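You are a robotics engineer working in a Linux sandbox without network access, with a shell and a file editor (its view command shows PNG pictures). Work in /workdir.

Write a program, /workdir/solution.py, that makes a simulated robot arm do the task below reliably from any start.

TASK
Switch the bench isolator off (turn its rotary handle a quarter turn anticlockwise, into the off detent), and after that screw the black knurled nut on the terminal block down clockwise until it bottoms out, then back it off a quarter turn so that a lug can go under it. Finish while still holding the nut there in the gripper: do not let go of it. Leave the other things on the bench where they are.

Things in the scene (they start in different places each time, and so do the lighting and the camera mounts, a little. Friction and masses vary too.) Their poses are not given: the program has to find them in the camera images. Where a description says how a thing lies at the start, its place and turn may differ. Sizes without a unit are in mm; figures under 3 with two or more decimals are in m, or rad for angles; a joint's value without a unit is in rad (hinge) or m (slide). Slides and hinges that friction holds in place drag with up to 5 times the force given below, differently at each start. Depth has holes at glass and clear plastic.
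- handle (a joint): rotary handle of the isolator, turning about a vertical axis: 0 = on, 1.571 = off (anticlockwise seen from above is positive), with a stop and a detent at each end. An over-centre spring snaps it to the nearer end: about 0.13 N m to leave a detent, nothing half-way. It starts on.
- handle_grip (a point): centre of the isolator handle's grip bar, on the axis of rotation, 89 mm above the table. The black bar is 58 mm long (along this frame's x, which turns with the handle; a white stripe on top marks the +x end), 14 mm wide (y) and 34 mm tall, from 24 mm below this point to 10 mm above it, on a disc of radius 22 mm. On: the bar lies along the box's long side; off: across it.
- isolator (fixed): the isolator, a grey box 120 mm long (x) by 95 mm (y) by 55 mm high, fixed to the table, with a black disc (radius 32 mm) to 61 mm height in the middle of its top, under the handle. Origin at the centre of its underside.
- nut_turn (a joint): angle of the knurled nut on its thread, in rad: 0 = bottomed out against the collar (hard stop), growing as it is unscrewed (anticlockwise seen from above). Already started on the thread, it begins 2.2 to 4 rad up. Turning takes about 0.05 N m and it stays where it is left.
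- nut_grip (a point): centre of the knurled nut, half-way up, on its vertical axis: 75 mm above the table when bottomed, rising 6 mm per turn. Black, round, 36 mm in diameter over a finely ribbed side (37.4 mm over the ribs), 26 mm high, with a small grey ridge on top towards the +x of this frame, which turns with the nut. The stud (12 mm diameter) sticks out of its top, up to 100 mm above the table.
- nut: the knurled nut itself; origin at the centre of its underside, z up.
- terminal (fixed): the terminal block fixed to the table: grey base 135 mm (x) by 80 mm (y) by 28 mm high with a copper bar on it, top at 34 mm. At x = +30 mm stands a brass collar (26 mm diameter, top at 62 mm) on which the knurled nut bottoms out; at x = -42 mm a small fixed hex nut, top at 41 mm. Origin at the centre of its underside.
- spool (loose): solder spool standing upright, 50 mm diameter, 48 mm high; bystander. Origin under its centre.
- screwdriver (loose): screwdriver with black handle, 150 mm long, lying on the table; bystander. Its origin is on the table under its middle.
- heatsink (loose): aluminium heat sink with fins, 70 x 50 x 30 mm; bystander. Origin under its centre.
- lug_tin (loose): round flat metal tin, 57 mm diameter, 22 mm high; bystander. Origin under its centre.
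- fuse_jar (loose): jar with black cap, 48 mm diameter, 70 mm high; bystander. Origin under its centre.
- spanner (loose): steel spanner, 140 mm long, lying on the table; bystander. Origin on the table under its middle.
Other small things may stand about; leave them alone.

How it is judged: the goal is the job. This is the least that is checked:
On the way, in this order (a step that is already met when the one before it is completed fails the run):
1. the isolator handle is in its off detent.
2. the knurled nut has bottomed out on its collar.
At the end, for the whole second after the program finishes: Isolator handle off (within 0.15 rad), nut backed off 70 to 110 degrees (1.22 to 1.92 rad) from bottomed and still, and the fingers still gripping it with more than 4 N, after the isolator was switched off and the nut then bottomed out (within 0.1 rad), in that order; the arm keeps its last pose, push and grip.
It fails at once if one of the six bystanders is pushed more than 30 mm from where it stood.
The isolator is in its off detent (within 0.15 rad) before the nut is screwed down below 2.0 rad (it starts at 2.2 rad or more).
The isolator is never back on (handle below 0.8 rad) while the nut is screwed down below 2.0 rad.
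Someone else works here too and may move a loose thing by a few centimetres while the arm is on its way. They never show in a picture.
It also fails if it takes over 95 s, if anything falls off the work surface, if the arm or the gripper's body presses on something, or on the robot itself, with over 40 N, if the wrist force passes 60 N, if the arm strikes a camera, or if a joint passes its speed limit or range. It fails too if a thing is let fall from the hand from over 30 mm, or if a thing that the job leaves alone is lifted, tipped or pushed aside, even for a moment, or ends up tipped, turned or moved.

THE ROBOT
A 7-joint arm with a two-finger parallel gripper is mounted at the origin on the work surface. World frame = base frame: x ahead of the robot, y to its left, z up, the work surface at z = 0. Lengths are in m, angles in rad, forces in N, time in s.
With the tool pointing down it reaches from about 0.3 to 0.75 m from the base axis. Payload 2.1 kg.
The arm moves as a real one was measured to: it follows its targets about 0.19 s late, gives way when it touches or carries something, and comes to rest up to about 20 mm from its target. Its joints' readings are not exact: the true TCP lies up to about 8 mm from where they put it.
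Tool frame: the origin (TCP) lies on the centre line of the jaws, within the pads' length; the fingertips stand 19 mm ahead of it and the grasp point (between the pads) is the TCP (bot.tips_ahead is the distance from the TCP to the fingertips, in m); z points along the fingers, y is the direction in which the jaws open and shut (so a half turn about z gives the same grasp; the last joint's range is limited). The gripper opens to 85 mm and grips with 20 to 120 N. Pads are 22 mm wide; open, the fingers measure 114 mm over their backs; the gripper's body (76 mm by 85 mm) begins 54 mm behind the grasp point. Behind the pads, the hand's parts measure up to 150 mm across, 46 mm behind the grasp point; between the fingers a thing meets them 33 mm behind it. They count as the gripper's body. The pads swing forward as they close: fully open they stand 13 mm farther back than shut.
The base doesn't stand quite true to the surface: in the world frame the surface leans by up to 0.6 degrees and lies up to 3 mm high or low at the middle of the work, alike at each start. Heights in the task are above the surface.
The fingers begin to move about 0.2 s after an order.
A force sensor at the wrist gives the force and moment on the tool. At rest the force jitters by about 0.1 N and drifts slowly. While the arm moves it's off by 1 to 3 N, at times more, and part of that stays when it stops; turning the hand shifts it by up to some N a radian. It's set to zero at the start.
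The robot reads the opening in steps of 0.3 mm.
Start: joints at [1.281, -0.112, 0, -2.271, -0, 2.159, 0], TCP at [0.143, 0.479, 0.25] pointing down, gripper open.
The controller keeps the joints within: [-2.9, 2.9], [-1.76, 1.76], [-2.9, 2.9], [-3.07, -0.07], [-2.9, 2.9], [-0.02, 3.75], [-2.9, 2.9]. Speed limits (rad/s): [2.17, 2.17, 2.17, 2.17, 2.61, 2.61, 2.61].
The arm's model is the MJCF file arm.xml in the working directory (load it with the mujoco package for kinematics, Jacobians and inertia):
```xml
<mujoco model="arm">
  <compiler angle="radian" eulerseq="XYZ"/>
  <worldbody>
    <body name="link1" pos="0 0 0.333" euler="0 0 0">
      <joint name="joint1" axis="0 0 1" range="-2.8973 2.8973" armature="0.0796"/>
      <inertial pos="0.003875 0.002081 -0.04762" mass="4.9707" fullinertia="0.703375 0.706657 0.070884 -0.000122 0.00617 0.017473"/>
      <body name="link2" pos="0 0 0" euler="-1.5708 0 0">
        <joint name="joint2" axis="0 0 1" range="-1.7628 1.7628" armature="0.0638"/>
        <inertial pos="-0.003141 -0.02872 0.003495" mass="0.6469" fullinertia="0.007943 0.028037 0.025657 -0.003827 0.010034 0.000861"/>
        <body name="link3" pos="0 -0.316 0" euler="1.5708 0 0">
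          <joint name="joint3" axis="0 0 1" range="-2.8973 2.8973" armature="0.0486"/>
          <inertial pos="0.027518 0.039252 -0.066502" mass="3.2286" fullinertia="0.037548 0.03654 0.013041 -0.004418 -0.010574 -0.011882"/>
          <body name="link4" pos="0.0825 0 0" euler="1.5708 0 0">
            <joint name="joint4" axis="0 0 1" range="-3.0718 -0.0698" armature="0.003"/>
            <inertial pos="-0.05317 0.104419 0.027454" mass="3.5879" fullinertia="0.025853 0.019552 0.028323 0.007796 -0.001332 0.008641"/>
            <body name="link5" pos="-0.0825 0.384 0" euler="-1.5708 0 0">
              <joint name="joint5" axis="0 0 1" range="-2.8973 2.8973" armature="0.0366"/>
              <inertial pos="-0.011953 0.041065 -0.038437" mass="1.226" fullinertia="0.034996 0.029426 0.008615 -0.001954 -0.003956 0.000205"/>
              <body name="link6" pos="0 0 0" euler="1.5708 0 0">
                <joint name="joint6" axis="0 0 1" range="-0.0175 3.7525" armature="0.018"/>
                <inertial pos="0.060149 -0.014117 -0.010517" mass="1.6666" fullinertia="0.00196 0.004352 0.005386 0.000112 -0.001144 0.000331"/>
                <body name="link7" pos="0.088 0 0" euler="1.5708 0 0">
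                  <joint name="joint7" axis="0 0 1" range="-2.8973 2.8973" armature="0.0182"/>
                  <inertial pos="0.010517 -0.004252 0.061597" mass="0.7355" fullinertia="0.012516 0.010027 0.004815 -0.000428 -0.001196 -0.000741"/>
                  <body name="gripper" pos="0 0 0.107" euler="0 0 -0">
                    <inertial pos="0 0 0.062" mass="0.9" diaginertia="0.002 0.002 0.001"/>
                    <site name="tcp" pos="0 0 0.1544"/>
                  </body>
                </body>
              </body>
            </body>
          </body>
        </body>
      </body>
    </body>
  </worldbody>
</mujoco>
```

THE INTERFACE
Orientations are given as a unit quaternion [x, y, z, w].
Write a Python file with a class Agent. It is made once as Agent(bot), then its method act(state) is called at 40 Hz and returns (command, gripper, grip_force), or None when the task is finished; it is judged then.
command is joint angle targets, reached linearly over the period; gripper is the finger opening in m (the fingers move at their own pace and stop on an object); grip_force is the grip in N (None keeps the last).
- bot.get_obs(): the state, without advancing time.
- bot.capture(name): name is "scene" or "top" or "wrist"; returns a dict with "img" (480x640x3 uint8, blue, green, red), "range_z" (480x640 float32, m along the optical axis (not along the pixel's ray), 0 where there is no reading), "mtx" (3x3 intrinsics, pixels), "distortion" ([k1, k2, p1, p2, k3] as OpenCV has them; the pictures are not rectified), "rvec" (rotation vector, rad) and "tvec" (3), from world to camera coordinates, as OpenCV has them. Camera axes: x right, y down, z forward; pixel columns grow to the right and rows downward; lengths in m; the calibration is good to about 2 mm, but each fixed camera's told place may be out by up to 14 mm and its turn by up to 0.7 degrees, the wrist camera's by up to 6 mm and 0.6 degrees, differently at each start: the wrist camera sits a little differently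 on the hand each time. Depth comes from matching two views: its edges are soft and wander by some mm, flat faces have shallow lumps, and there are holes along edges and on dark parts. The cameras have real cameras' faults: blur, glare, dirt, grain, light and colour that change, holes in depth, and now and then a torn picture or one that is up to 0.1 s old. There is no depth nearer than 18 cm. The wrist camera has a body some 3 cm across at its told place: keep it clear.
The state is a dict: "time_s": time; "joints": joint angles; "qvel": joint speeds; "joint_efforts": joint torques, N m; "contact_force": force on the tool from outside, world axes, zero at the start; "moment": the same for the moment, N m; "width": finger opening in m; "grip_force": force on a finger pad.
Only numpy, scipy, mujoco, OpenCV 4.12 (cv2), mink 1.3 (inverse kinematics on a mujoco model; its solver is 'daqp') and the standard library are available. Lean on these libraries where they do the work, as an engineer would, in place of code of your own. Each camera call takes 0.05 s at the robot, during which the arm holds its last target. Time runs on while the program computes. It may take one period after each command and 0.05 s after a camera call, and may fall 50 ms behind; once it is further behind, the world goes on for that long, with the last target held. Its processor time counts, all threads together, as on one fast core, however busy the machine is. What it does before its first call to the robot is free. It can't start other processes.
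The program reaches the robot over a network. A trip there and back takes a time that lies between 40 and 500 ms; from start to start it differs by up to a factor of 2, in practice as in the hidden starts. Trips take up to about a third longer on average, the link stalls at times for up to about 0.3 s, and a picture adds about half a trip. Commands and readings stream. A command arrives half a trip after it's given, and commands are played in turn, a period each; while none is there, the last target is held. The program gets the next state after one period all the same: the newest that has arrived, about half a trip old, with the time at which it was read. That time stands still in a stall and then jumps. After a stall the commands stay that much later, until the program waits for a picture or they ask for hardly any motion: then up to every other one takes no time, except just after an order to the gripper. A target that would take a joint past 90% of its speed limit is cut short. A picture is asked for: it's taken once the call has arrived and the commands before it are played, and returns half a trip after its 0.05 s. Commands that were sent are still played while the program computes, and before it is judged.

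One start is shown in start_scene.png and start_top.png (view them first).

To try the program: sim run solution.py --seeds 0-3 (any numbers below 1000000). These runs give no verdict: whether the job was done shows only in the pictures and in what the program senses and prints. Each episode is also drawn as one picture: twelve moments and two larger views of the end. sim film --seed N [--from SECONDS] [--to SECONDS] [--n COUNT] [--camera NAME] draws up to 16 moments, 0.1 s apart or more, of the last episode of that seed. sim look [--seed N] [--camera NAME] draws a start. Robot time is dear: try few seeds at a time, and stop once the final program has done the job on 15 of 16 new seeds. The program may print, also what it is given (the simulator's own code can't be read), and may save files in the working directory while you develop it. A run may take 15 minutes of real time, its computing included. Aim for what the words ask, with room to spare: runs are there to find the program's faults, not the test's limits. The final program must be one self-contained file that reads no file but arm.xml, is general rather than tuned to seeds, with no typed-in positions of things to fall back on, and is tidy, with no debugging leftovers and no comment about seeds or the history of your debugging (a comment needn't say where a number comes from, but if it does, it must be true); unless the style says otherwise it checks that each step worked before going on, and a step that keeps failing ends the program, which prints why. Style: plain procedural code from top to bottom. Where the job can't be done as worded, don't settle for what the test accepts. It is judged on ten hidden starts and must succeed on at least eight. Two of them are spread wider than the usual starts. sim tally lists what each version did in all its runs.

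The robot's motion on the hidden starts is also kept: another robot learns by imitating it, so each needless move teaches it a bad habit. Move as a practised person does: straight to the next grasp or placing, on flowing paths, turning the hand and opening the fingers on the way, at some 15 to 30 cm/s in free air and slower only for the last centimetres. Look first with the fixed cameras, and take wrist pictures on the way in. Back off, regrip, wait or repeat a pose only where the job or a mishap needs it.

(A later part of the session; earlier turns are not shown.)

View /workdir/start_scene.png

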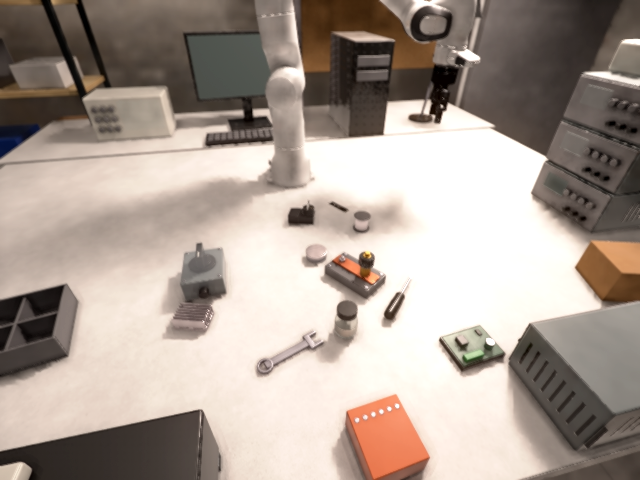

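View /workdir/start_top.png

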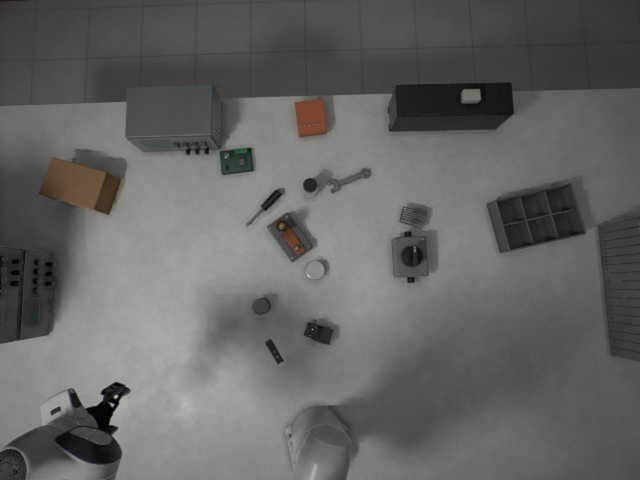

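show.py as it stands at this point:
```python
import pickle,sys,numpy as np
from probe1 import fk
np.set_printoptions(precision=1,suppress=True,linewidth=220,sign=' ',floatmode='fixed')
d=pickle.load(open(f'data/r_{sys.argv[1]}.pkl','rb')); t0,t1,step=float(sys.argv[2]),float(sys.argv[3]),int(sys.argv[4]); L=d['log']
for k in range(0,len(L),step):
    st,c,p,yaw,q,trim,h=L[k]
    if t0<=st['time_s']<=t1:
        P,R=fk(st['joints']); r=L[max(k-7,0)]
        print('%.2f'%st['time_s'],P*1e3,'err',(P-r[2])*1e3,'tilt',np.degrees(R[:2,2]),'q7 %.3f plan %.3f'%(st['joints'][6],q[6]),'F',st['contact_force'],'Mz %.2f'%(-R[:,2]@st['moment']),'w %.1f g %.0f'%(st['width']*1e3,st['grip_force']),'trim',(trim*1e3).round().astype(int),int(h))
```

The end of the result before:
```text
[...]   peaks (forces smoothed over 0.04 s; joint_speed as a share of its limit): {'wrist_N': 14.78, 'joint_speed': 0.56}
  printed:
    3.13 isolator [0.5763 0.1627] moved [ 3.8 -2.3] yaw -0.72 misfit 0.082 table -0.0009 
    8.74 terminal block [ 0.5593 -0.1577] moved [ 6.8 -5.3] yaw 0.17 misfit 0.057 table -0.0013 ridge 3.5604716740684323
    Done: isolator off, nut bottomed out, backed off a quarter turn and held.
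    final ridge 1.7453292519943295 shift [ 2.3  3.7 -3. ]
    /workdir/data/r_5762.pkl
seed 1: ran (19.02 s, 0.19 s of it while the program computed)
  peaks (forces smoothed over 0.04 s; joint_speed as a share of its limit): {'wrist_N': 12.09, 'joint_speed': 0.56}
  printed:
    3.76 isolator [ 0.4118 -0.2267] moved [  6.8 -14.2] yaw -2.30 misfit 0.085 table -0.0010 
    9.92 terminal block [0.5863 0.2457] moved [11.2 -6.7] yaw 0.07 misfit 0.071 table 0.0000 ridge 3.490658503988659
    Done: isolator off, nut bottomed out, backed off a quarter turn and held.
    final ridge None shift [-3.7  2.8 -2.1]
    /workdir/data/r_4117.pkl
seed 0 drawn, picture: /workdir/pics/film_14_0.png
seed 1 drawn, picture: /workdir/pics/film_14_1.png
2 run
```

```bash
cd /workdir; python show.py 5762 3 20 3 | cut -c1-190
```

View /workdir/pics/film_14_0.png

```text
3.07 [ 580.8  157.2  196.9] err [ 0.9  0.6  0.3] tilt [-0.3 -0.2] q7 1.071 plan 1.100 F [ 1.9 -1.5  0.1] Mz -0.02 w 84.9 g 0 trim [-6 -7  8 -4  0  2 -2] 0
3.13 [ 582.1  156.8  192.4] err [ 1.6  0.7  0.5] tilt [-0.2 -0.2] q7 1.089 plan 1.100 F [ 0.4 -0.9 -1.2] Mz -0.02 w 84.9 g 0 trim [-6 -8  9 -6  0  3 -1] 0
3.39 [ 583.2  156.4  190.1] err [ 2.6  0.3 -0.1] tilt [ 0.0 -0.1] q7 1.098 plan 1.100 F [ 0.1 -1.0  0.2] Mz -0.01 w 84.9 g 0 trim [-7 -9 10 -7  0  4 -1] 0
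3.46 [ 583.1  156.2  189.9] err [ 2.6  0.1 -0.1] tilt [ 0.0 -0.1] q7 1.098 plan 1.097 F [ 0.1 -0.8  0.2] Mz -0.01 w 84.9 g 0 trim [ -8 -10  10  -9   0   4  -1] 0
3.53 [ 583.0  156.1  189.5] err [ 2.5 -0.1 -0.0] tilt [ 0.0 -0.1] q7 1.098 plan 1.090 F [ 0.6 -0.7  0.2] Mz -0.01 w 84.9 g 0 trim [ -9 -11  11 -10   0   4  -1] 0
3.62 [ 582.2  156.3  187.4] err [ 2.0 -0.3  0.2] tilt [ 0.1 -0.1] q7 1.098 plan 1.081 F [ 0.3 -1.1  0.2] Mz -0.00 w 82.7 g 0 trim [ -9 -11  12 -10   0   4   0] 0
3.68 [ 580.8  156.8  183.2] err [ 1.2 -0.7  1.5] tilt [ 0.1 -0.0] q7 1.097 plan 1.070 F [ 0.3 -1.1  1.1] Mz -0.02 w 74.0 g 0 trim [ -9 -12  12 -11   0   4  -1] 0
3.76 [ 579.1  157.6  175.8] err [ 0.2 -1.2  2.4] tilt [ 0.1 -0.0] q7 1.088 plan 1.058 F [ 0.7 -1.2  1.4] Mz -0.00 w 63.4 g 0 trim [ -9 -12  12 -11   0   4  -1] 0
3.83 [ 577.4  158.9  165.9] err [-0.7 -1.0  3.0] tilt [ 0.1 -0.0] q7 1.077 plan 1.046 F [ 1.0 -1.4  0.9] Mz -0.01 w 52.2 g 0 trim [ -9 -11  12 -10   0   4  -1] 0
3.91 [ 575.8  160.9  154.8] err [-1.6 -0.0  3.0] tilt [ 0.0 -0.0] q7 1.065 plan 1.033 F [ 0.9 -0.7 -0.5] Mz -0.00 w 42.6 g 0 trim [-10 -11  13 -10   0   4  -1] 0
3.98 [ 574.5  162.7  143.7] err [-2.4  1.1  3.0] tilt [ 0.0 -0.0] q7 1.054 plan 1.020 F [-0.6 -0.5  0.8] Mz -0.01 w 42.0 g 0 trim [-10 -11  13  -9   0   3  -1] 0
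4.07 [ 573.7  164.1  131.5] err [-2.9  1.9  1.9] tilt [ 0.0 -0.0] q7 1.040 plan 1.009 F [ 0.3 -1.1  1.4] Mz 0.00 w 42.0 g 0 trim [-11 -10  13  -8   0   3  -1] 0
4.13 [ 573.4  164.6  121.9] err [-3.0  2.1  3.1] tilt [ 0.0 -0.0] q7 1.029 plan 1.001 F [ 0.3 -2.7 -0.3] Mz -0.00 w 42.0 g 0 trim [-12  -9  13  -7   0   2  -1] 0
4.21 [ 573.4  164.7  111.8] err [-2.9  2.0  2.6] tilt [ 0.0 -0.0] q7 1.017 plan 0.995 F [ 1.0 -1.1  0.1] Mz -0.01 w 42.0 g 0 trim [-13  -9  14  -6   0   2  -1] 0
4.29 [ 573.5  164.8  102.7] err [-2.8  2.0  1.3] tilt [ 0.1 -0.0] q7 1.006 plan 0.992 F [ 0.0 -0.7 -0.5] Mz -0.01 w 42.0 g 0 trim [-14  -8  14  -4   0   1  -1] 0
4.36 [ 573.7  164.8   97.4] err [-2.5  2.1  1.5] tilt [ 0.1 -0.0] q7 0.999 plan 0.991 F [ 0.1 -0.8 -1.1] Mz 0.00 w 42.0 g 0 trim [-15  -7  14  -3   0   0  -1] 0
4.43 [ 574.0  164.9   93.8] err [-2.2  2.2  1.1] tilt [ 0.1 -0.0] q7 0.995 plan 0.991 F [-0.0 -0.6 -0.6] Mz -0.00 w 42.0 g 0 trim [-16  -6  15  -2   0   0  -1] 0
4.51 [ 574.3  165.0   92.4] err [-2.0  2.2  1.0] tilt [ 0.2 -0.0] q7 0.993 plan 0.991 F [ 0.5 -0.9 -0.4] Mz -0.01 w 42.0 g 0 trim [-17  -5  15   0   0  -1  -2] 0
4.58 [ 574.4  165.0   92.2] err [-1.9  2.3  1.1] tilt [ 0.2  0.0] q7 0.993 plan 0.991 F [ 0.4 -0.9  0.2] Mz -0.01 w 42.0 g 0 trim [-18  -5  15   1   0  -2  -2] 0
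4.66 [ 574.5  165.0   92.2] err [-1.8  2.3  1.1] tilt [ 0.2  0.0] q7 0.993 plan 0.991 F [ 0.3 -0.9  0.3] Mz -0.01 w 42.0 g 0 trim [-19  -4  16   2   0  -3  -2] 0
4.74 [ 574.5  165.0   92.2] err [-1.8  2.3  1.1] tilt [ 0.2  0.0] q7 0.993 plan 0.991 F [ 0.2 -0.9  0.2] Mz -0.00 w 42.0 g 0 trim [-20  -3  16   3   0  -4  -2] 0
4.81 [ 574.4  165.0   92.1] err [-1.8  2.3  1.0] tilt [ 0.2  0.0] q7 0.993 plan 0.991 F [ 0.2 -0.9  0.1] Mz -0.01 w 41.4 g 0 trim [-21  -2  16   4   0  -4  -3] 0
4.88 [ 574.4  165.0   92.0] err [-1.8  2.3  0.9] tilt [ 0.2  0.0] q7 0.993 plan 0.991 F [ 0.3 -0.8  0.1] Mz -0.01 w 31.1 g 0 trim [-22  -1  17   5   0  -5  -3] 0
4.96 [ 574.3  165.0   91.9] err [-1.9  2.2  0.7] tilt [ 0.2 -0.0] q7 0.993 plan 0.991 F [ 0.3 -0.8  0.1] Mz -0.01 w 19.9 g 0 trim [-22  -1  17   5   0  -5  -3] 1
5.03 [ 574.4  165.0   91.8] err [-1.9  2.3  0.7] tilt [ 0.2  0.0] q7 0.993 plan 0.989 F [-2.1 -0.9  5.4] Mz -0.11 w 13.4 g 37 trim [-22  -2  17   5   0  -6  -3] 1
5.11 [ 574.4  165.0   91.8] err [-1.9  2.3  0.7] tilt [ 0.2  0.0] q7 0.993 plan 0.968 F [-2.4 -1.0  4.5] Mz -0.11 w 13.4 g 37 trim [-22  -2  17   5   0  -6  -3] 1
5.18 [ 574.4  165.0   91.8] err [-1.9  2.3  0.7] tilt [ 0.2  0.0] q7 0.993 plan 0.916 F [-2.1 -0.9  3.4] Mz -0.11 w 13.4 g 37 trim [-22  -3  17   5   0  -6  -3] 1
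5.26 [ 574.4  165.0   91.8] err [-1.9  2.2  0.7] tilt [ 0.2  0.0] q7 0.990 plan 0.832 F [-2.2 -1.2  3.4] Mz -0.19 w 13.4 g 37 trim [-22  -3  17   5   0  -7  -3] 1
5.33 [ 574.4  165.0   91.8] err [-1.9  2.2  0.7] tilt [ 0.2  0.0] q7 0.964 plan 0.729 F [-2.5 -1.4  3.4] Mz -0.19 w 13.4 g 37 trim [-22  -4  17   4   0  -7  -3] 1
5.41 [ 574.4  165.0   91.8] err [-1.9  2.2  0.7] tilt [ 0.2  0.0] q7 0.901 plan 0.625 F [-4.0 -1.3  3.7] Mz -0.20 w 13.4 g 37 trim [-22  -5  17   4   0  -8  -3] 1
5.48 [ 574.4  164.9   91.8] err [-1.9  2.2  0.7] tilt [ 0.2 -0.0] q7 0.806 plan 0.520 F [-5.3 -3.3  6.1] Mz -0.17 w 13.4 g 37 trim [-21  -7  17   3   0  -9  -3] 1
5.56 [ 574.4  164.9   91.8] err [-1.8  2.1  0.7] tilt [ 0.2 -0.0] q7 0.697 plan 0.415 F [-6.1 -2.8  8.0] Mz -0.15 w 13.4 g 37 trim [-21 -10  17   1   0 -11  -3] 1
5.63 [ 574.4  164.8   91.8] err [-1.9  2.1  0.7] tilt [ 0.2 -0.0] q7 0.590 plan 0.310 F [-6.8 -2.4  6.6] Mz -0.14 w 13.4 g 37 trim [-21 -13  17   0   0 -13  -2] 1
5.71 [ 574.3  164.7   91.8] err [-1.9  2.0  0.7] tilt [ 0.2 -0.0] q7 0.484 plan 0.205 F [-5.1 -3.9  6.8] Mz -0.13 w 13.4 g 37 trim [-21 -15  17  -2   0 -14  -2] 1
5.78 [ 574.3  164.6   91.8] err [-1.9  1.9  0.7] tilt [ 0.2 -0.0] q7 0.378 plan 0.101 F [-4.8 -4.0  6.1] Mz -0.08 w 13.4 g 37 trim [-21 -17  17  -3   0 -16  -2] 1
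5.86 [ 574.3  164.5   91.8] err [-2.0  1.8  0.7] tilt [ 0.2 -0.0] q7 0.272 plan -0.004 F [-4.6 -3.4  4.9] Mz -0.05 w 13.4 g 37 trim [-21 -19  18  -4   0 -17  -2] 1
5.93 [ 574.3  164.4   91.9] err [-1.9  1.7  0.7] tilt [ 0.2 -0.0] q7 0.166 plan -0.109 F [-3.3 -2.5  5.2] Mz -0.02 w 13.4 g 37 trim [-21 -21  18  -5   0 -18  -2] 1
6.01 [ 574.3  164.3   91.9] err [-1.9  1.6  0.8] tilt [ 0.2 -0.0] q7 0.060 plan -0.214 F [-3.8 -2.2  4.5] Mz 0.00 w 13.4 g 37 trim [-21 -22  18  -5   0 -19  -2] 1
6.08 [ 574.3  164.3   91.9] err [-1.9  1.5  0.8] tilt [ 0.2 -0.0] q7 -0.046 plan -0.318 F [-3.7 -2.0  3.2] Mz 0.04 w 13.4 g 37 trim [-20 -23  18  -6   0 -19  -2] 1
6.16 [ 574.4  164.2   91.9] err [-1.9  1.4  0.8] tilt [ 0.2 -0.0] q7 -0.152 plan -0.412 F [-4.0 -2.6  3.6] Mz 0.04 w 13.4 g 37 trim [-20 -24  18  -7   0 -20  -2] 1
6.23 [ 574.4  164.1   91.9] err [-1.9  1.3  0.8] tilt [ 0.2 -0.0] q7 -0.258 plan -0.488 F [-3.8 -3.1  2.8] Mz 0.06 w 13.4 g 37 trim [-20 -25  18  -8   0 -21  -2] 1
6.31 [ 574.4  164.0   91.9] err [-1.8  1.3  0.8] tilt [ 0.2 -0.0] q7 -0.361 plan -0.540 F [-3.2 -3.0  1.8] Mz 0.10 w 13.4 g 36 trim [-20 -25  18  -8   0 -21  -1] 1
6.38 [ 574.4  163.9   91.9] err [-1.8  1.2  0.8] tilt [ 0.2 -0.0] q7 -0.451 plan -0.569 F [-1.6 -2.3  1.1] Mz 0.11 w 13.4 g 36 trim [-20 -26  18  -9   1 -21  -1] 1
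6.46 [ 574.4  163.9   91.9] err [-1.8  1.1  0.8] tilt [ 0.2 -0.0] q7 -0.519 plan -0.579 F [-1.0 -1.9  0.2] Mz 0.11 w 13.4 g 36 trim [-20 -26  18  -9   1 -21  -1] 1
6.54 [ 574.5  163.9   91.9] err [-1.8  1.1  0.8] tilt [ 0.2 -0.0] q7 -0.565 plan -0.580 F [-0.8 -2.0  0.2] Mz 0.12 w 13.4 g 36 trim [-20 -26  18  -9   1 -21  -1] 1
6.61 [ 574.4  163.9   91.9] err [-1.8  1.1  0.8] tilt [ 0.2 -0.0] q7 -0.581 plan -0.580 F [-0.4 -1.2 -0.1] Mz -0.13 w 13.4 g 36 trim [-20 -26  18  -9   1 -21  -1] 1
6.69 [ 574.5  163.8   91.9] err [-1.8  1.1  0.8] tilt [ 0.2 -0.0] q7 -0.581 plan -0.580 F [-0.4 -1.1  0.1] Mz -0.21 w 13.4 g 36 trim [-20 -26  18  -9   1 -21  -1] 1
6.76 [ 574.4  163.8   91.9] err [-1.8  1.1  0.7] tilt [ 0.2 -0.0] q7 -0.581 plan -0.580 F [-0.5 -1.1  0.1] Mz -0.19 w 13.4 g 36 trim [-20 -26  18  -9   1 -21  -1] 1
6.83 [ 574.5  163.8   91.9] err [-1.8  1.1  0.8] tilt [ 0.2 -0.0] q7 -0.581 plan -0.580 F [-0.6 -0.9  0.1] Mz -0.20 w 13.4 g 36 trim [-20 -26  18  -9   1 -21  -1] 1
6.91 [ 574.4  163.8   91.9] err [-1.8  1.1  0.7] tilt [ 0.2 -0.0] q7 -0.581 plan -0.580 F [ 0.6  0.8  0.9] Mz -0.01 w 20.5 g 0 trim [-20 -26  18  -9   1 -21  -1] 1
6.98 [ 574.4  163.8   91.9] err [-1.8  1.1  0.8] tilt [ 0.2 -0.0] q7 -0.581 plan -0.581 F [ 0.3  0.6  0.4] Mz 0.00 w 31.7 g 0 trim [-21 -25  19  -7   1 -22  -1] 0
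7.06 [ 574.5  163.8   91.9] err [-1.8  1.1  0.8] tilt [ 0.2 -0.0] q7 -0.581 plan -0.588 F [-0.0  0.2  0.2] Mz 0.01 w 42.9 g 0 trim [-22 -24  19  -6   1 -23  -1] 0
7.13 [ 574.5  163.8   91.9] err [-1.8  1.1  0.5] tilt [ 0.2 -0.0] q7 -0.581 plan -0.604 F [-0.0  0.1  0.0] Mz 0.00 w 53.2 g 0 trim [-23 -23  20  -6   1 -23  -1] 0
7.21 [ 575.0  164.0   93.6] err [-1.3  1.2 -1.1] tilt [ 0.3 -0.0] q7 -0.582 plan -0.633 F [ 0.5  0.1 -1.5] Mz -0.02 w 54.1 g 0 trim [-23 -23  20  -5   1 -24  -1] 0
7.28 [ 574.7  163.9  100.8] err [-1.6  1.4 -2.3] tilt [ 0.3  0.0] q7 -0.590 plan -0.677 F [ 0.6 -0.3 -2.6] Mz -0.02 w 54.1 g 0 trim [-23 -23  20  -5   1 -24  -1] 0
7.37 [ 574.0  162.6  117.4] err [-2.1  2.3 -0.1] tilt [ 0.3  0.0] q7 -0.611 plan -0.731 F [ 0.6  1.9 -1.4] Mz -0.02 w 54.1 g 0 trim [-23 -22  20  -4   1 -24  -1] 0
7.43 [ 574.2  156.9  135.3] err [-1.4  4.3  0.4] tilt [ 0.4  0.1] q7 -0.643 plan -0.790 F [-0.9  4.1 -0.1] Mz -0.02 w 54.1 g 0 trim [-23 -22  20  -4   1 -24  -1] 0
7.51 [ 575.5  142.3  155.5] err [ 0.9  3.7  5.1] tilt [ 0.6  0.2] q7 -0.695 plan -0.851 F [-0.1  2.0  1.2] Mz -0.02 w 54.1 g 0 trim [-24 -22  20  -4   1 -24  -1] 0
7.58 [ 575.9  122.4  171.1] err [ 2.6  0.7  8.2] tilt [ 0.7  0.2] q7 -0.756 plan -0.914 F [ 1.6  0.3  0.6] Mz -0.01 w 57.5 g 0 trim [-24 -22  20  -4   1 -24  -1] 0
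7.66 [ 575.0  101.5  181.8] err [ 2.9 -1.7  8.9] tilt [ 0.7  0.1] q7 -0.819 plan -0.977 F [-0.5 -0.7  0.7] Mz -0.01 w 68.1 g 0 trim [-23 -21  20  -4   1 -24  -2] 0
7.74 [ 572.9   79.1  190.3] err [ 2.2 -4.9  9.0] tilt [ 0.6  0.1] q7 -0.889 plan -1.042 F [-0.4  0.5  0.6] Mz -0.01 w 79.3 g 0 trim [-23 -21  20  -4   1 -24  -2] 0
7.81 [ 570.9   61.9  195.5] err [ 1.6 -2.3  7.1] tilt [ 0.5  0.1] q7 -0.946 plan -1.108 F [ 0.9  0.9 -0.2] Mz 0.01 w 84.9 g 0 trim [-23 -21  20  -4   1 -24  -2] 0
7.89 [ 568.5   40.6  201.1] err [ 0.6 -3.5  6.6] tilt [ 0.4  0.0] q7 -1.016 plan -1.174 F [ 0.8  1.2  1.0] Mz -0.00 w 84.9 g 0 trim [-23 -20  20  -4   1 -23  -3] 0
7.96 [ 566.6   23.4  205.1] err [ 0.2 -0.4  5.4] tilt [ 0.3  0.0] q7 -1.074 plan -1.240 F [-0.1  0.8 -0.1] Mz -0.00 w 84.9 g 0 trim [-23 -20  20  -4   1 -23  -3] 0
8.03 [ 564.7    3.6  209.2] err [-0.3  0.3  5.0] tilt [ 0.2  0.0] q7 -1.139 plan -1.307 F [-0.1 -0.5 -0.5] Mz -0.00 w 84.9 g 0 trim [-23 -20  20  -4   1 -23  -3] 0
8.11 [562.8 -16.5 212.8] err [-0.7  0.8  4.9] tilt [ 0.2  0.0] q7 -1.205 plan -1.374 F [-0.3 -0.0  1.2] Mz -0.01 w 84.9 g 0 trim [-23 -20  20  -4   1 -23  -3] 0
8.18 [560.7 -37.1 215.6] err [-1.3  1.0  4.7] tilt [ 0.1 -0.0] q7 -1.272 plan -1.441 F [-0.2  1.2  0.5] Mz -0.00 w 84.9 g 0 trim [-23 -19  20  -4   1 -23  -4] 0
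8.26 [558.0 -57.7 217.3] err [-2.6  1.3  4.3] tilt [ 0.0  0.0] q7 -1.339 plan -1.504 F [ 1.0 -0.6  0.1] Mz -0.00 w 84.9 g 0 trim [-23 -19  20  -4   1 -23  -4] 0
8.33 [555.0 -78.3 218.4] err [-4.1  1.6  4.2] tilt [-0.2  0.0] q7 -1.406 plan -1.558 F [ 0.3 -1.8  0.7] Mz -0.00 w 84.9 g 0 trim [-23 -19  20  -4   1 -22  -4] 0
8.41 [552.2 -98.7 219.5] err [-5.5  1.7  5.6] tilt [-0.3  0.1] q7 -1.473 plan -1.598 F [-0.5 -0.7  1.3] Mz 0.01 w 84.9 g 0 trim [-23 -18  20  -3   1 -22  -5] 0
8.49 [ 550.4 -119.5  218.3] err [-6.0 -0.9  6.6] tilt [-0.4  0.1] q7 -1.541 plan -1.619 F [-0.7 -0.6  1.9] Mz 0.00 w 84.9 g 0 trim [-22 -17  20  -3   1 -21  -5] 0
8.56 [ 548.8 -132.7  214.3] err [-6.5 -0.1  7.5] tilt [-0.7  0.2] q7 -1.585 plan -1.626 F [-0.3 -2.5  1.1] Mz 0.01 w 84.9 g 0 trim [-21 -16  19  -3   1 -19  -4] 0
8.63 [ 548.1 -141.7  206.6] err [-6.8 -2.2  7.4] tilt [-0.9  0.3] q7 -1.619 plan -1.629 F [-0.4 -3.8 -0.8] Mz 0.02 w 84.9 g 0 trim [-20 -14  19  -3   1 -18  -3] 0
8.71 [ 549.3 -143.6  198.6] err [-5.5 -2.9  5.5] tilt [-0.9  0.2] q7 -1.633 plan -1.629 F [ 0.3 -1.5 -0.2] Mz 0.00 w 84.9 g 0 trim [-18 -14  19  -3   1 -17  -1] 0
8.96 [ 550.0 -141.9  192.5] err [-4.8 -1.2  2.0] tilt [-0.7  0.2] q7 -1.636 plan -1.629 F [-0.1 -0.1  0.2] Mz 0.00 w 84.9 g 0 trim [-17 -13  18  -3   1 -15   0] 0
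9.03 [ 550.1 -142.0  192.5] err [-4.6 -1.3  2.5] tilt [-0.6  0.2] q7 -1.636 plan -1.631 F [-0.1 -0.1  0.4] Mz -0.00 w 84.9 g 0 trim [-16 -11  17  -3   1 -14   1] 0
9.12 [ 550.2 -142.0  192.5] err [-4.6 -1.2  2.7] tilt [-0.6  0.2] q7 -1.636 plan -1.635 F [-0.3 -0.1  0.4] Mz -0.00 w 84.9 g 0 trim [-14 -10  17  -3   1 -12   1] 0
9.18 [ 550.2 -142.2  191.7] err [-4.8 -0.6  3.4] tilt [-0.6  0.2] q7 -1.636 plan -1.639 F [-0.3  0.1  1.0] Mz 0.01 w 84.9 g 0 trim [-13 -10  16  -3   1 -11   2] 0
9.27 [ 550.6 -143.3  187.8] err [-4.8  0.0  3.7] tilt [-0.7  0.2] q7 -1.636 plan -1.644 F [ 0.4  0.2  1.3] Mz -0.01 w 77.1 g 0 trim [-12  -9  16  -2   1 -10   3] 0
9.33 [ 551.4 -145.2  181.7] err [-4.8  0.9  4.8] tilt [-0.7  0.2] q7 -1.638 plan -1.648 F [ 0.3  0.1  0.7] Mz 0.00 w 68.1 g 0 trim [-12  -9  15  -2   1 -10   3] 0
9.41 [ 552.5 -147.8  171.7] err [-4.5  1.3  4.7] tilt [-0.7  0.2] q7 -1.641 plan -1.651 F [-0.6 -0.1  2.1] Mz 0.00 w 65.0 g 0 trim [-11 -10  15  -2   1  -9   4] 0
9.45 [ 553.1 -149.3  165.2] err [-4.6  2.6  9.1] tilt [-0.7  0.2] q7 -1.643 plan -1.653 F [ 0.1  0.0  1.1] Mz -0.00 w 65.0 g 0 trim [-10 -10  14  -2   1  -9   4] 0
9.56 [ 554.6 -152.4  148.2] err [-3.6  1.6  3.1] tilt [-0.7  0.3] q7 -1.648 plan -1.654 F [ 0.5 -0.2 -0.2] Mz 0.01 w 65.0 g 0 trim [ -9 -11  14  -2   0  -8   4] 0
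9.63 [ 555.5 -153.9  137.0] err [-3.2  1.8  3.2] tilt [-0.6  0.3] q7 -1.650 plan -1.655 F [ 1.2 -0.7 -0.0] Mz -0.01 w 65.0 g 0 trim [ -9 -11  14  -1   0  -8   4] 0
9.71 [ 556.1 -154.7  127.4] err [-2.9  2.0  4.8] tilt [-0.6  0.3] q7 -1.651 plan -1.656 F [-0.4 -0.2 -0.6] Mz 0.01 w 65.0 g 0 trim [ -8 -12  13  -1   0  -7   4] 0
9.78 [ 556.9 -155.3  118.9] err [-2.3  2.1  7.0] tilt [-0.6  0.2] q7 -1.652 plan -1.656 F [-0.0  0.1  0.1] Mz -0.00 w 65.0 g 0 trim [ -8 -13  12  -1   0  -7   3] 0
9.86 [ 557.6 -155.6  110.6] err [-1.6  2.0  8.1] tilt [-0.4  0.2] q7 -1.652 plan -1.656 F [-0.5 -0.3 -0.1] Mz 0.00 w 65.0 g 0 trim [ -7 -13  12  -1   0  -6   3] 0
9.93 [ 558.0 -155.7  103.2] err [-1.2  2.0  7.9] tilt [-0.3  0.2] q7 -1.652 plan -1.656 F [-0.6  0.5 -0.7] Mz -0.01 w 65.0 g 0 trim [ -7 -13  11  -1   0  -5   3] 0
10.01 [ 558.3 -155.8   97.2] err [-0.9  1.9  6.8] tilt [-0.2  0.2] q7 -1.652 plan -1.656 F [-0.6  0.7 -1.3] Mz -0.00 w 65.0 g 0 trim [ -6 -13  10  -1   0  -5   2] 0
10.09 [ 558.6 -156.0   93.0] err [-0.7  1.8  5.2] tilt [-0.1  0.1] q7 -1.653 plan -1.656 F [ 0.1  0.2 -0.4] Mz 0.00 w 65.0 g 0 trim [ -6 -13   9  -1   0  -4   2] 0
10.16 [ 558.8 -156.1   91.4] err [-0.4  1.7  4.6] tilt [-0.0  0.1] q7 -1.653 plan -1.656 F [-0.1  0.6 -0.6] Mz -0.01 w 65.0 g 0 trim [ -6 -12   9  -1   0  -3   1] 0
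10.23 [ 559.1 -156.3   91.1] err [-0.2  1.5  4.4] tilt [ 0.1  0.1] q7 -1.653 plan -1.656 F [-0.4  0.3  0.0] Mz -0.00 w 65.0 g 0 trim [ -5 -11   8   0   0  -2   1] 0
10.31 [ 559.4 -156.5   91.2] err [ 0.1  1.3  4.5] tilt [ 0.1  0.1] q7 -1.654 plan -1.656 F [ 0.0 -0.2 -0.0] Mz 0.00 w 65.0 g 0 trim [-5 -9  7  0  0 -1  1] 0
10.39 [ 559.5 -156.6   91.2] err [ 0.3  1.1  4.5] tilt [ 0.2  0.1] q7 -1.654 plan -1.656 F [ 0.0  0.1 -0.1] Mz -0.00 w 65.0 g 0 trim [-4 -8  6  0  0 -1  0] 0
10.46 [ 559.6 -156.7   91.1] err [ 0.3  1.0  4.4] tilt [ 0.2  0.1] q7 -1.654 plan -1.656 F [ 0.0  0.0  0.1] Mz 0.00 w 60.3 g 0 trim [-4 -6  6  1  0  0  0] 0
10.53 [ 559.6 -156.8   90.8] err [ 0.4  0.9  4.1] tilt [ 0.2  0.0] q7 -1.655 plan -1.656 F [ 0.1  0.1  0.2] Mz 0.00 w 49.4 g 0 trim [-3 -5  5  1  0  1  0] 1
10.61 [ 558.3 -156.6   90.3] err [-1.0  1.2  3.6] tilt [-0.0  0.1] q7 -1.655 plan -1.656 F [-13.4   2.1  13.2] Mz 0.02 w 38.3 g 7 trim [-3 -8  5  0  0 -1  0] 1
10.68 [ 556.6 -156.3   90.6] err [-2.7  1.4  3.9] tilt [-0.1  0.1] q7 -1.655 plan -1.641 F [-4.8  2.2 12.7] Mz -0.01 w 33.9 g 75 trim [-3 -9  5 -1  0 -2  0] 1
10.76 [ 556.6 -156.3   90.7] err [-2.7  1.4  4.0] tilt [-0.1  0.1] q7 -1.655 plan -1.603 F [-4.8  2.5  8.0] Mz -0.01 w 33.9 g 75 trim [ -4 -11   5  -2   0  -3   0] 1
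10.83 [ 556.6 -156.3   90.7] err [-2.7  1.4  4.0] tilt [-0.1  0.1] q7 -1.655 plan -1.543 F [-4.8  2.3  7.1] Mz -0.01 w 33.9 g 75 trim [ -4 -14   5  -3   0  -5  -1] 1
10.91 [ 556.6 -156.3   90.7] err [-2.7  1.4  4.0] tilt [-0.1  0.1] q7 -1.650 plan -1.461 F [-4.2  2.0  6.8] Mz 0.07 w 33.9 g 75 trim [ -4 -16   5  -4   0  -6  -1] 1
10.99 [ 556.6 -156.3   90.7] err [-2.7  1.4  4.0] tilt [-0.1  0.1] q7 -1.612 plan -1.358 F [-4.0  2.3  5.0] Mz 0.06 w 33.9 g 75 trim [ -4 -18   4  -4   0  -7  -1] 1
11.06 [ 556.6 -156.3   90.7] err [-2.7  1.4  4.1] tilt [-0.1  0.1] q7 -1.561 plan -1.253 F [-2.3  2.3  3.4] Mz 0.07 w 33.9 g 75 trim [ -4 -19   4  -5   0  -8  -1] 1
11.14 [ 556.5 -156.3   90.6] err [-2.7  1.5  4.2] tilt [-0.2  0.1] q7 -1.471 plan -1.148 F [-1.5  1.5  0.3] Mz 0.07 w 33.9 g 74 trim [ -4 -19   4  -5   0  -8  -1] 1
11.21 [ 556.5 -156.3   90.6] err [-2.7  1.4  4.2] tilt [-0.1  0.1] q7 -1.380 plan -1.043 F [-0.7  2.6 -1.3] Mz 0.05 w 33.9 g 74 trim [ -4 -19   4  -5   0  -8  -1] 1
11.28 [ 556.6 -156.3   90.4] err [-2.7  1.5  4.2] tilt [-0.1  0.1] q7 -1.272 plan -0.938 F [-0.7  1.5 -0.7] Mz 0.04 w 33.9 g 74 trim [ -4 -19   4  -5   0  -8  -1] 1
11.36 [ 556.6 -156.3   90.4] err [-2.7  1.5  4.2] tilt [-0.1  0.1] q7 -1.166 plan -0.833 F [-0.3  1.0 -0.7] Mz 0.04 w 33.9 g 74 trim [ -4 -19   4  -5   0  -8  -1] 1
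11.44 [ 556.6 -156.3   90.2] err [-2.7  1.4  4.2] tilt [-0.1  0.1] q7 -1.048 plan -0.728 F [-0.0  0.7 -2.3] Mz 0.04 w 33.9 g 74 trim [ -4 -19   4  -5   0  -8  -1] 1
11.51 [ 556.6 -156.3   90.1] err [-2.6  1.4  4.2] tilt [-0.1  0.1] q7 -0.955 plan -0.623 F [ 0.2  1.4 -2.0] Mz 0.05 w 33.9 g 74 trim [ -4 -18   4  -5   0  -8  -1] 1
11.58 [ 556.6 -156.3   90.0] err [-2.6  1.4  4.2] tilt [-0.1  0.1] q7 -0.850 plan -0.518 F [-0.4  1.7 -1.2] Mz 0.04 w 33.9 g 74 trim [ -4 -18   4  -5   0  -8  -1] 1
11.66 [ 556.7 -156.4   89.9] err [-2.6  1.4  4.2] tilt [-0.1  0.1] q7 -0.745 plan -0.413 F [ 0.2  0.6 -0.1] Mz 0.05 w 33.9 g 74 trim [ -4 -18   4  -5   0  -8  -1] 1
11.74 [ 556.7 -156.3   89.8] err [-2.6  1.4  4.2] tilt [-0.1  0.1] q7 -0.628 plan -0.308 F [ 0.5 -0.3 -0.7] Mz 0.04 w 33.9 g 74 trim [ -4 -18   4  -5   0  -8  -1] 1
11.82 [ 556.7 -156.3   89.7] err [-2.6  1.4  4.2] tilt [-0.1  0.1] q7 -0.523 plan -0.203 F [-0.9  0.5 -0.5] Mz 0.04 w 33.9 g 74 trim [ -4 -18   4  -5   0  -8  -1] 1
11.88 [ 556.7 -156.4   89.6] err [-2.5  1.4  4.2] tilt [-0.0  0.1] q7 -0.430 plan -0.098 F [-0.6  0.2 -1.6] Mz 0.04 w 33.9 g 74 trim [ -4 -18   4  -5   0  -8  -1] 1
11.96 [ 556.7 -156.4   89.5] err [-2.5  1.4  4.2] tilt [-0.0  0.1] q7 -0.325 plan 0.007 F [ 0.8  0.5 -1.3] Mz 0.04 w 33.9 g 74 trim [ -4 -18   4  -5   0  -8  -1] 1
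12.03 [ 556.8 -156.4   89.4] err [-2.5  1.4  4.2] tilt [-0.0  0.1] q7 -0.220 plan 0.112 F [-0.6 -0.1 -1.6] Mz 0.04 w 33.9 g 74 trim [ -4 -18   4  -5   0  -8  -1] 1
12.12 [ 556.8 -156.4   89.3] err [-2.5  1.4  4.2] tilt [ 0.0  0.1] q7 -0.103 plan 0.217 F [-0.1  0.2 -0.5] Mz 0.04 w 33.9 g 74 trim [ -4 -18   4  -5   0  -8  -1] 1
12.18 [ 556.8 -156.4   89.3] err [-2.5  1.4  4.2] tilt [ 0.0  0.1] q7 -0.010 plan 0.322 F [-0.1  0.3 -0.6] Mz 0.04 w 33.9 g 74 trim [ -4 -18   4  -5   0  -8  -1] 1
12.27 [ 556.8 -156.4   89.1] err [-2.4  1.4  4.2] tilt [ 0.0  0.1] q7 0.107 plan 0.427 F [-0.9  0.6 -1.2] Mz 0.04 w 33.9 g 74 trim [ -4 -18   4  -5   0  -8  -1] 1
12.33 [ 556.8 -156.4   89.1] err [-2.4  1.4  4.2] tilt [ 0.0  0.1] q7 0.200 plan 0.532 F [-0.5  0.5 -0.3] Mz 0.04 w 33.9 g 74 trim [ -4 -18   4  -5   0  -8  -1] 1
12.41 [ 556.8 -156.4   88.9] err [-2.4  1.3  4.2] tilt [ 0.1  0.1] q7 0.305 plan 0.637 F [-1.5  0.7 -1.2] Mz 0.04 w 33.9 g 74 trim [ -4 -18   4  -5   0  -8  -1] 1
12.48 [ 556.8 -156.4   88.8] err [-2.4  1.3  4.2] tilt [ 0.1  0.1] q7 0.410 plan 0.742 F [-1.5  0.8 -0.6] Mz 0.04 w 33.9 g 74 trim [ -4 -18   4  -5   0  -8  -1] 1
12.56 [ 556.8 -156.4   88.7] err [-2.4  1.3  4.2] tilt [ 0.1  0.1] q7 0.515 plan 0.847 F [-0.9  1.0 -0.9] Mz 0.04 w 33.9 g 74 trim [ -4 -18   4  -5   0  -8  -1] 1
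12.63 [ 556.8 -156.5   88.7] err [-2.4  1.3  4.2] tilt [ 0.1  0.1] q7 0.620 plan 0.952 F [-1.7  0.3 -0.4] Mz 0.04 w 33.9 g 74 trim [ -4 -18   4  -5   0  -8  -1] 1
12.71 [ 556.8 -156.5   88.6] err [-2.4  1.3  4.2] tilt [ 0.1  0.1] q7 0.725 plan 1.057 F [-1.5 -1.1 -0.7] Mz 0.04 w 33.9 g 74 trim [ -4 -18   4  -5   0  -8  -1] 1
12.78 [ 556.8 -156.5   88.4] err [-2.4  1.2  4.2] tilt [ 0.1  0.1] q7 0.830 plan 1.162 F [-2.2 -0.1 -0.8] Mz 0.04 w 33.9 g 74 trim [ -4 -18   4  -5   0  -8  -1] 1
12.86 [ 556.8 -156.6   88.3] err [-2.4  1.2  4.2] tilt [ 0.1  0.1] q7 0.935 plan 1.267 F [-1.8 -0.4 -1.4] Mz 0.03 w 33.9 g 74 trim [ -4 -19   4  -5   0  -8  -1] 1
12.93 [ 556.8 -156.6   88.2] err [-2.4  1.2  4.2] tilt [ 0.1  0.1] q7 1.040 plan 1.372 F [-1.2 -0.7 -1.3] Mz 0.04 w 33.9 g 74 trim [ -4 -19   4  -5   0  -8  -1] 1
13.01 [ 556.8 -156.6   88.1] err [-2.4  1.2  4.2] tilt [ 0.2  0.1] q7 1.145 plan 1.473 F [-1.2 -1.5 -1.1] Mz 0.03 w 33.9 g 74 trim [ -4 -19   4  -5   0  -8  -1] 1
13.08 [ 556.8 -156.6   88.0] err [-2.5  1.1  4.2] tilt [ 0.2  0.1] q7 1.250 plan 1.558 F [-0.4 -0.4 -0.7] Mz 0.03 w 33.9 g 74 trim [ -4 -19   4  -5   0  -8  -1] 1
13.16 [ 556.8 -156.7   87.9] err [-2.5  1.1  4.2] tilt [ 0.2  0.1] q7 1.355 plan 1.625 F [-1.1 -0.5 -0.6] Mz 0.04 w 33.9 g 74 trim [ -4 -19   4  -5   0  -8  -1] 1
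13.23 [ 556.7 -156.7   87.8] err [-2.5  1.1  4.2] tilt [ 0.2  0.1] q7 1.459 plan 1.674 F [-1.6 -0.4 -1.5] Mz 0.03 w 33.9 g 74 trim [ -4 -19   4  -5   0  -8  -1] 1
13.32 [ 556.7 -156.7   87.7] err [-2.5  1.0  4.2] tilt [ 0.2  0.1] q7 1.556 plan 1.705 F [-1.5 -1.1 -1.1] Mz 0.04 w 33.9 g 74 trim [ -4 -19   4  -5   0  -8  -1] 1
13.38 [ 556.7 -156.7   87.7] err [-2.5  1.1  4.1] tilt [ 0.2  0.1] q7 1.617 plan 1.724 F [-1.6 -0.7 -1.4] Mz 0.02 w 33.9 g 74 trim [ -4 -19   4  -5   0  -8  -1] 1
13.46 [ 556.7 -156.7   87.6] err [-2.6  1.0  4.1] tilt [ 0.2  0.1] q7 1.669 plan 1.743 F [-2.0 -0.4 -0.3] Mz 0.03 w 33.9 g 74 trim [ -4 -19   4  -5   0  -8  -1] 1
13.53 [ 556.7 -156.7   87.6] err [-2.5  1.0  4.1] tilt [ 0.2  0.1] q7 1.703 plan 1.761 F [-2.0 -0.2 -1.5] Mz 0.02 w 33.9 g 74 trim [ -4 -19   4  -5   0  -8  -1] 1
13.61 [ 556.7 -156.7   87.6] err [-2.5  1.0  4.1] tilt [ 0.2  0.1] q7 1.720 plan 1.780 F [-1.8 -0.6 -1.2] Mz 0.04 w 33.9 g 74 trim [ -4 -19   4  -5   0  -8  -1] 1
13.68 [ 556.7 -156.7   87.6] err [-2.6  1.0  4.1] tilt [ 0.2  0.1] q7 1.737 plan 1.799 F [-1.5 -0.7 -1.0] Mz 0.03 w 33.9 g 74 trim [ -4 -19   4  -5   0  -8  -1] 1
13.76 [ 556.7 -156.7   87.5] err [-2.6  1.0  4.1] tilt [ 0.2  0.1] q7 1.755 plan 1.818 F [-1.7 -0.9 -1.0] Mz 0.04 w 33.9 g 74 trim [ -4 -19   4  -5   0  -8  -1] 1
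13.83 [ 556.7 -156.8   87.5] err [-2.6  1.0  4.1] tilt [ 0.2  0.1] q7 1.774 plan 1.836 F [-2.2 -1.1 -1.1] Mz 0.04 w 33.9 g 74 trim [ -4 -19   4  -5   0  -8  -1] 1
13.91 [ 556.7 -156.8   87.5] err [-2.6  1.0  4.1] tilt [ 0.2  0.1] q7 1.792 plan 1.855 F [-2.1 -0.9 -0.9] Mz 0.04 w 33.9 g 74 trim [ -4 -19   4  -5   0  -8  -1] 1
13.98 [ 556.7 -156.7   87.5] err [-2.6  1.0  4.1] tilt [ 0.1  0.1] q7 1.811 plan 1.874 F [-2.2 -0.8 -0.3] Mz 0.04 w 33.9 g 74 trim [ -4 -19   4  -5   0  -8  -1] 1
14.06 [ 556.7 -156.7   87.5] err [-2.6  1.0  4.1] tilt [ 0.1  0.1] q7 1.829 plan 1.893 F [-1.9 -0.2 -0.8] Mz 0.04 w 33.9 g 74 trim [ -4 -19   4  -6   0  -8  -1] 1
14.14 [ 556.7 -156.8   87.5] err [-2.6  1.0  4.1] tilt [ 0.1  0.1] q7 1.850 plan 1.911 F [-1.7 -0.5 -1.2] Mz 0.03 w 33.9 g 74 trim [ -4 -19   4  -6   0  -8  -1] 1
14.21 [ 556.7 -156.8   87.5] err [-2.6  1.0  4.1] tilt [ 0.1  0.1] q7 1.867 plan 1.930 F [-1.5 -0.8 -0.8] Mz 0.05 w 33.9 g 74 trim [ -4 -19   4  -6   0  -8  -1] 1
14.29 [ 556.6 -156.8   87.4] err [-2.6  1.0  4.1] tilt [ 0.1  0.1] q7 1.888 plan 1.949 F [-1.7 -0.5 -0.8] Mz 0.04 w 33.9 g 74 trim [ -4 -19   4  -6   0  -8  -1] 1
14.36 [ 556.6 -156.8   87.4] err [-2.6  1.0  4.1] tilt [ 0.1  0.1] q7 1.904 plan 1.968 F [-1.8 -0.9 -1.2] Mz 0.04 w 33.9 g 74 trim [ -4 -19   4  -6   0  -8  -1] 1
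14.43 [ 556.6 -156.8   87.4] err [-2.6  1.0  4.1] tilt [ 0.1  0.1] q7 1.923 plan 1.986 F [-1.8 -0.8 -1.6] Mz 0.04 w 33.9 g 74 trim [ -4 -19   4  -6   0  -8  -1] 1
14.51 [ 556.6 -156.8   87.4] err [-2.6  1.0  4.1] tilt [ 0.1  0.1] q7 1.942 plan 2.005 F [-1.6 -0.7 -0.5] Mz 0.05 w 33.9 g 74 trim [ -4 -19   4  -6   0  -8  -1] 1
14.58 [ 556.6 -156.8   87.4] err [-2.6  1.0  4.1] tilt [ 0.1  0.1] q7 1.961 plan 2.024 F [-1.5 -0.7 -1.4] Mz 0.04 w 33.9 g 74 trim [ -4 -19   4  -6   0  -8  -1] 1
14.66 [ 556.6 -156.8   87.3] err [-2.6  1.0  4.1] tilt [ 0.1  0.1] q7 1.979 plan 2.043 F [-2.1 -0.9 -1.2] Mz 0.04 w 33.9 g 74 trim [ -4 -19   4  -6   0  -8  -1] 1
14.73 [ 556.6 -156.8   87.3] err [-2.7  1.0  4.1] tilt [ 0.1  0.1] q7 1.998 plan 2.061 F [-1.8 -0.9 -0.9] Mz 0.04 w 33.9 g 74 trim [ -4 -19   4  -6   0  -8  -1] 1
14.81 [ 556.6 -156.8   87.3] err [-2.7  1.0  4.1] tilt [ 0.1  0.1] q7 2.017 plan 2.080 F [-1.5 -0.5 -0.6] Mz 0.08 w 33.9 g 74 trim [ -4 -19   4  -6   0  -8  -1] 1
14.88 [ 556.6 -156.8   87.3] err [-2.7  1.0  4.1] tilt [ 0.1  0.1] q7 2.032 plan 2.099 F [-2.0 -1.3 -1.3] Mz 0.38 w 33.9 g 74 trim [ -4 -19   4  -6   0  -8  -1] 1
14.96 [ 556.6 -156.8   87.3] err [-2.7  1.0  4.1] tilt [ 0.1  0.1] q7 2.044 plan 2.111 F [-2.0 -1.1 -0.7] Mz 0.60 w 33.9 g 74 trim [ -4 -19   4  -6   0  -8  -1] 1
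15.03 [ 556.6 -156.8   87.3] err [-2.7  1.0  4.2] tilt [ 0.1  0.1] q7 2.055 plan 2.099 F [-2.0 -1.3 -0.8] Mz 0.80 w 33.9 g 74 trim [ -4 -19   4  -6   0  -8  -1] 1
15.11 [ 556.6 -156.8   87.3] err [-2.7  1.0  4.2] tilt [ 0.1  0.1] q7 2.066 plan 2.058 F [-2.1 -1.1 -0.7] Mz 1.00 w 33.9 g 74 trim [ -4 -19   4  -6   0  -8  -1] 1
15.18 [ 556.6 -156.8   87.3] err [-2.7  1.0  4.1] tilt [ 0.1  0.1] q7 2.076 plan 1.984 F [-2.2 -1.3 -0.8] Mz 1.15 w 33.9 g 74 trim [ -4 -19   4  -6   0  -8  -1] 1
15.26 [ 556.6 -156.8   87.3] err [-2.7  0.9  4.2] tilt [ 0.1  0.1] q7 2.070 plan 1.885 F [-2.0 -0.8 -0.9] Mz 1.00 w 33.9 g 74 trim [ -4 -19   4  -6   0  -8  -1] 1
15.33 [ 556.6 -156.8   87.3] err [-2.7  0.9  4.1] tilt [ 0.1  0.1] q7 2.038 plan 1.781 F [-2.0 -0.1 -1.1] Mz 0.42 w 33.9 g 74 trim [ -4 -19   4  -6   0  -8  -1] 1
15.41 [ 556.6 -156.8   87.3] err [-2.7  0.9  4.0] tilt [ 0.1  0.1] q7 1.983 plan 1.676 F [-1.6 -0.6  1.3] Mz -0.07 w 33.9 g 74 trim [ -4 -19   4  -6   0  -8  -1] 1
15.48 [ 556.6 -156.8   87.3] err [-2.7  0.9  3.9] tilt [ 0.1  0.1] q7 1.896 plan 1.572 F [-2.7  0.4  4.0] Mz -0.07 w 33.9 g 74 trim [ -4 -19   4  -6   0  -8  -1] 1
15.56 [ 556.6 -156.9   87.4] err [-2.6  0.9  3.9] tilt [ 0.1  0.1] q7 1.793 plan 1.467 F [-2.5  0.1  3.7] Mz -0.06 w 33.9 g 74 trim [ -4 -20   4  -6   0  -9  -1] 1
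15.63 [ 556.6 -156.8   87.5] err [-2.6  0.9  3.9] tilt [ 0.1  0.0] q7 1.689 plan 1.362 F [-2.3  1.0  3.6] Mz -0.06 w 33.9 g 74 trim [ -4 -21   4  -6   0  -9  -1] 1
15.72 [ 556.7 -156.9   87.6] err [-2.5  0.9  4.0] tilt [ 0.2  0.0] q7 1.573 plan 1.258 F [-2.6  1.9  4.4] Mz -0.06 w 33.9 g 74 trim [ -4 -21   4  -7   0  -9  -1] 1
15.78 [ 556.8 -156.8   87.7] err [-2.5  0.9  3.9] tilt [ 0.2  0.0] q7 1.480 plan 1.153 F [-2.7  2.5  3.4] Mz -0.06 w 33.9 g 74 trim [ -4 -22   4  -7   0 -10  -1] 1
15.86 [ 556.8 -156.8   87.8] err [-2.4  0.9  3.9] tilt [ 0.2  0.0] q7 1.376 plan 1.048 F [-3.4  2.5  2.8] Mz -0.07 w 33.9 g 74 trim [ -4 -23   4  -7   0 -10  -1] 1
15.93 [ 556.9 -156.8   87.9] err [-2.4  0.9  4.0] tilt [ 0.2  0.0] q7 1.271 plan 0.944 F [-4.3  2.2  3.0] Mz -0.06 w 33.9 g 74 trim [ -4 -23   4  -8   0 -11  -1] 1
16.02 [ 556.9 -156.8   88.1] err [-2.4  1.0  4.0] tilt [ 0.2  0.0] q7 1.155 plan 0.839 F [-4.7  1.7  3.1] Mz -0.06 w 33.9 g 74 trim [ -4 -24   4  -9   0 -11  -1] 1
16.08 [ 556.9 -156.7   88.2] err [-2.4  1.0  4.0] tilt [ 0.2  0.0] q7 1.062 plan 0.735 F [-3.1  1.9  2.8] Mz -0.06 w 33.9 g 74 trim [ -4 -25   4  -9   0 -12  -1] 1
16.16 [ 556.9 -156.7   88.3] err [-2.3  1.0  4.0] tilt [ 0.2  0.0] q7 0.957 plan 0.641 F [-3.9  2.0  2.7] Mz -0.07 w 33.9 g 74 trim [ -4 -25   4 -10   0 -12  -1] 1
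16.23 [ 556.9 -156.7   88.4] err [-2.4  1.1  4.0] tilt [ 0.2  0.0] q7 0.852 plan 0.566 F [-3.5  1.8  1.6] Mz -0.07 w 33.9 g 74 trim [ -4 -26   4 -10   0 -12  -1] 1
16.31 [ 556.9 -156.7   88.5] err [-2.4  1.1  4.0] tilt [ 0.2  0.0] q7 0.748 plan 0.514 F [-3.2  1.4  2.2] Mz -0.05 w 33.9 g 74 trim [ -5 -26   4 -11   0 -12  -1] 1
16.38 [ 556.9 -156.6   88.6] err [-2.4  1.1  4.0] tilt [ 0.2  0.0] q7 0.651 plan 0.485 F [-3.7  1.6  1.7] Mz -0.05 w 33.9 g 74 trim [ -5 -26   4 -11   0 -13  -1] 1
16.40 [ 556.9 -156.6   88.6] err [-2.4  1.1  4.0] tilt [ 0.2  0.0] q7 0.631 plan 0.475 F [-3.8  1.6  2.2] Mz -0.04 w 33.9 g 74 trim [ -5 -26   4 -12   0 -13  -1] 1
16.53 [ 556.8 -156.6   88.7] err [-2.4  1.2  4.1] tilt [ 0.2  0.0] q7 0.514 plan 0.474 F [-2.7  2.9  1.9] Mz -0.05 w 33.9 g 74 trim [ -5 -26   4 -12   0 -13  -1] 1
16.61 [ 556.8 -156.6   88.8] err [-2.4  1.2  4.1] tilt [ 0.3  0.0] q7 0.483 plan 0.474 F [-2.3  2.5  1.4] Mz -0.04 w 33.9 g 74 trim [ -5 -27   4 -12   0 -13  -1] 1
16.68 [ 556.8 -156.6   88.8] err [-2.4  1.1  4.1] tilt [ 0.3  0.0] q7 0.470 plan 0.474 F [-2.6  2.6  1.4] Mz -0.05 w 33.9 g 74 trim [ -4 -27   4 -12   0 -13  -1] 1
```

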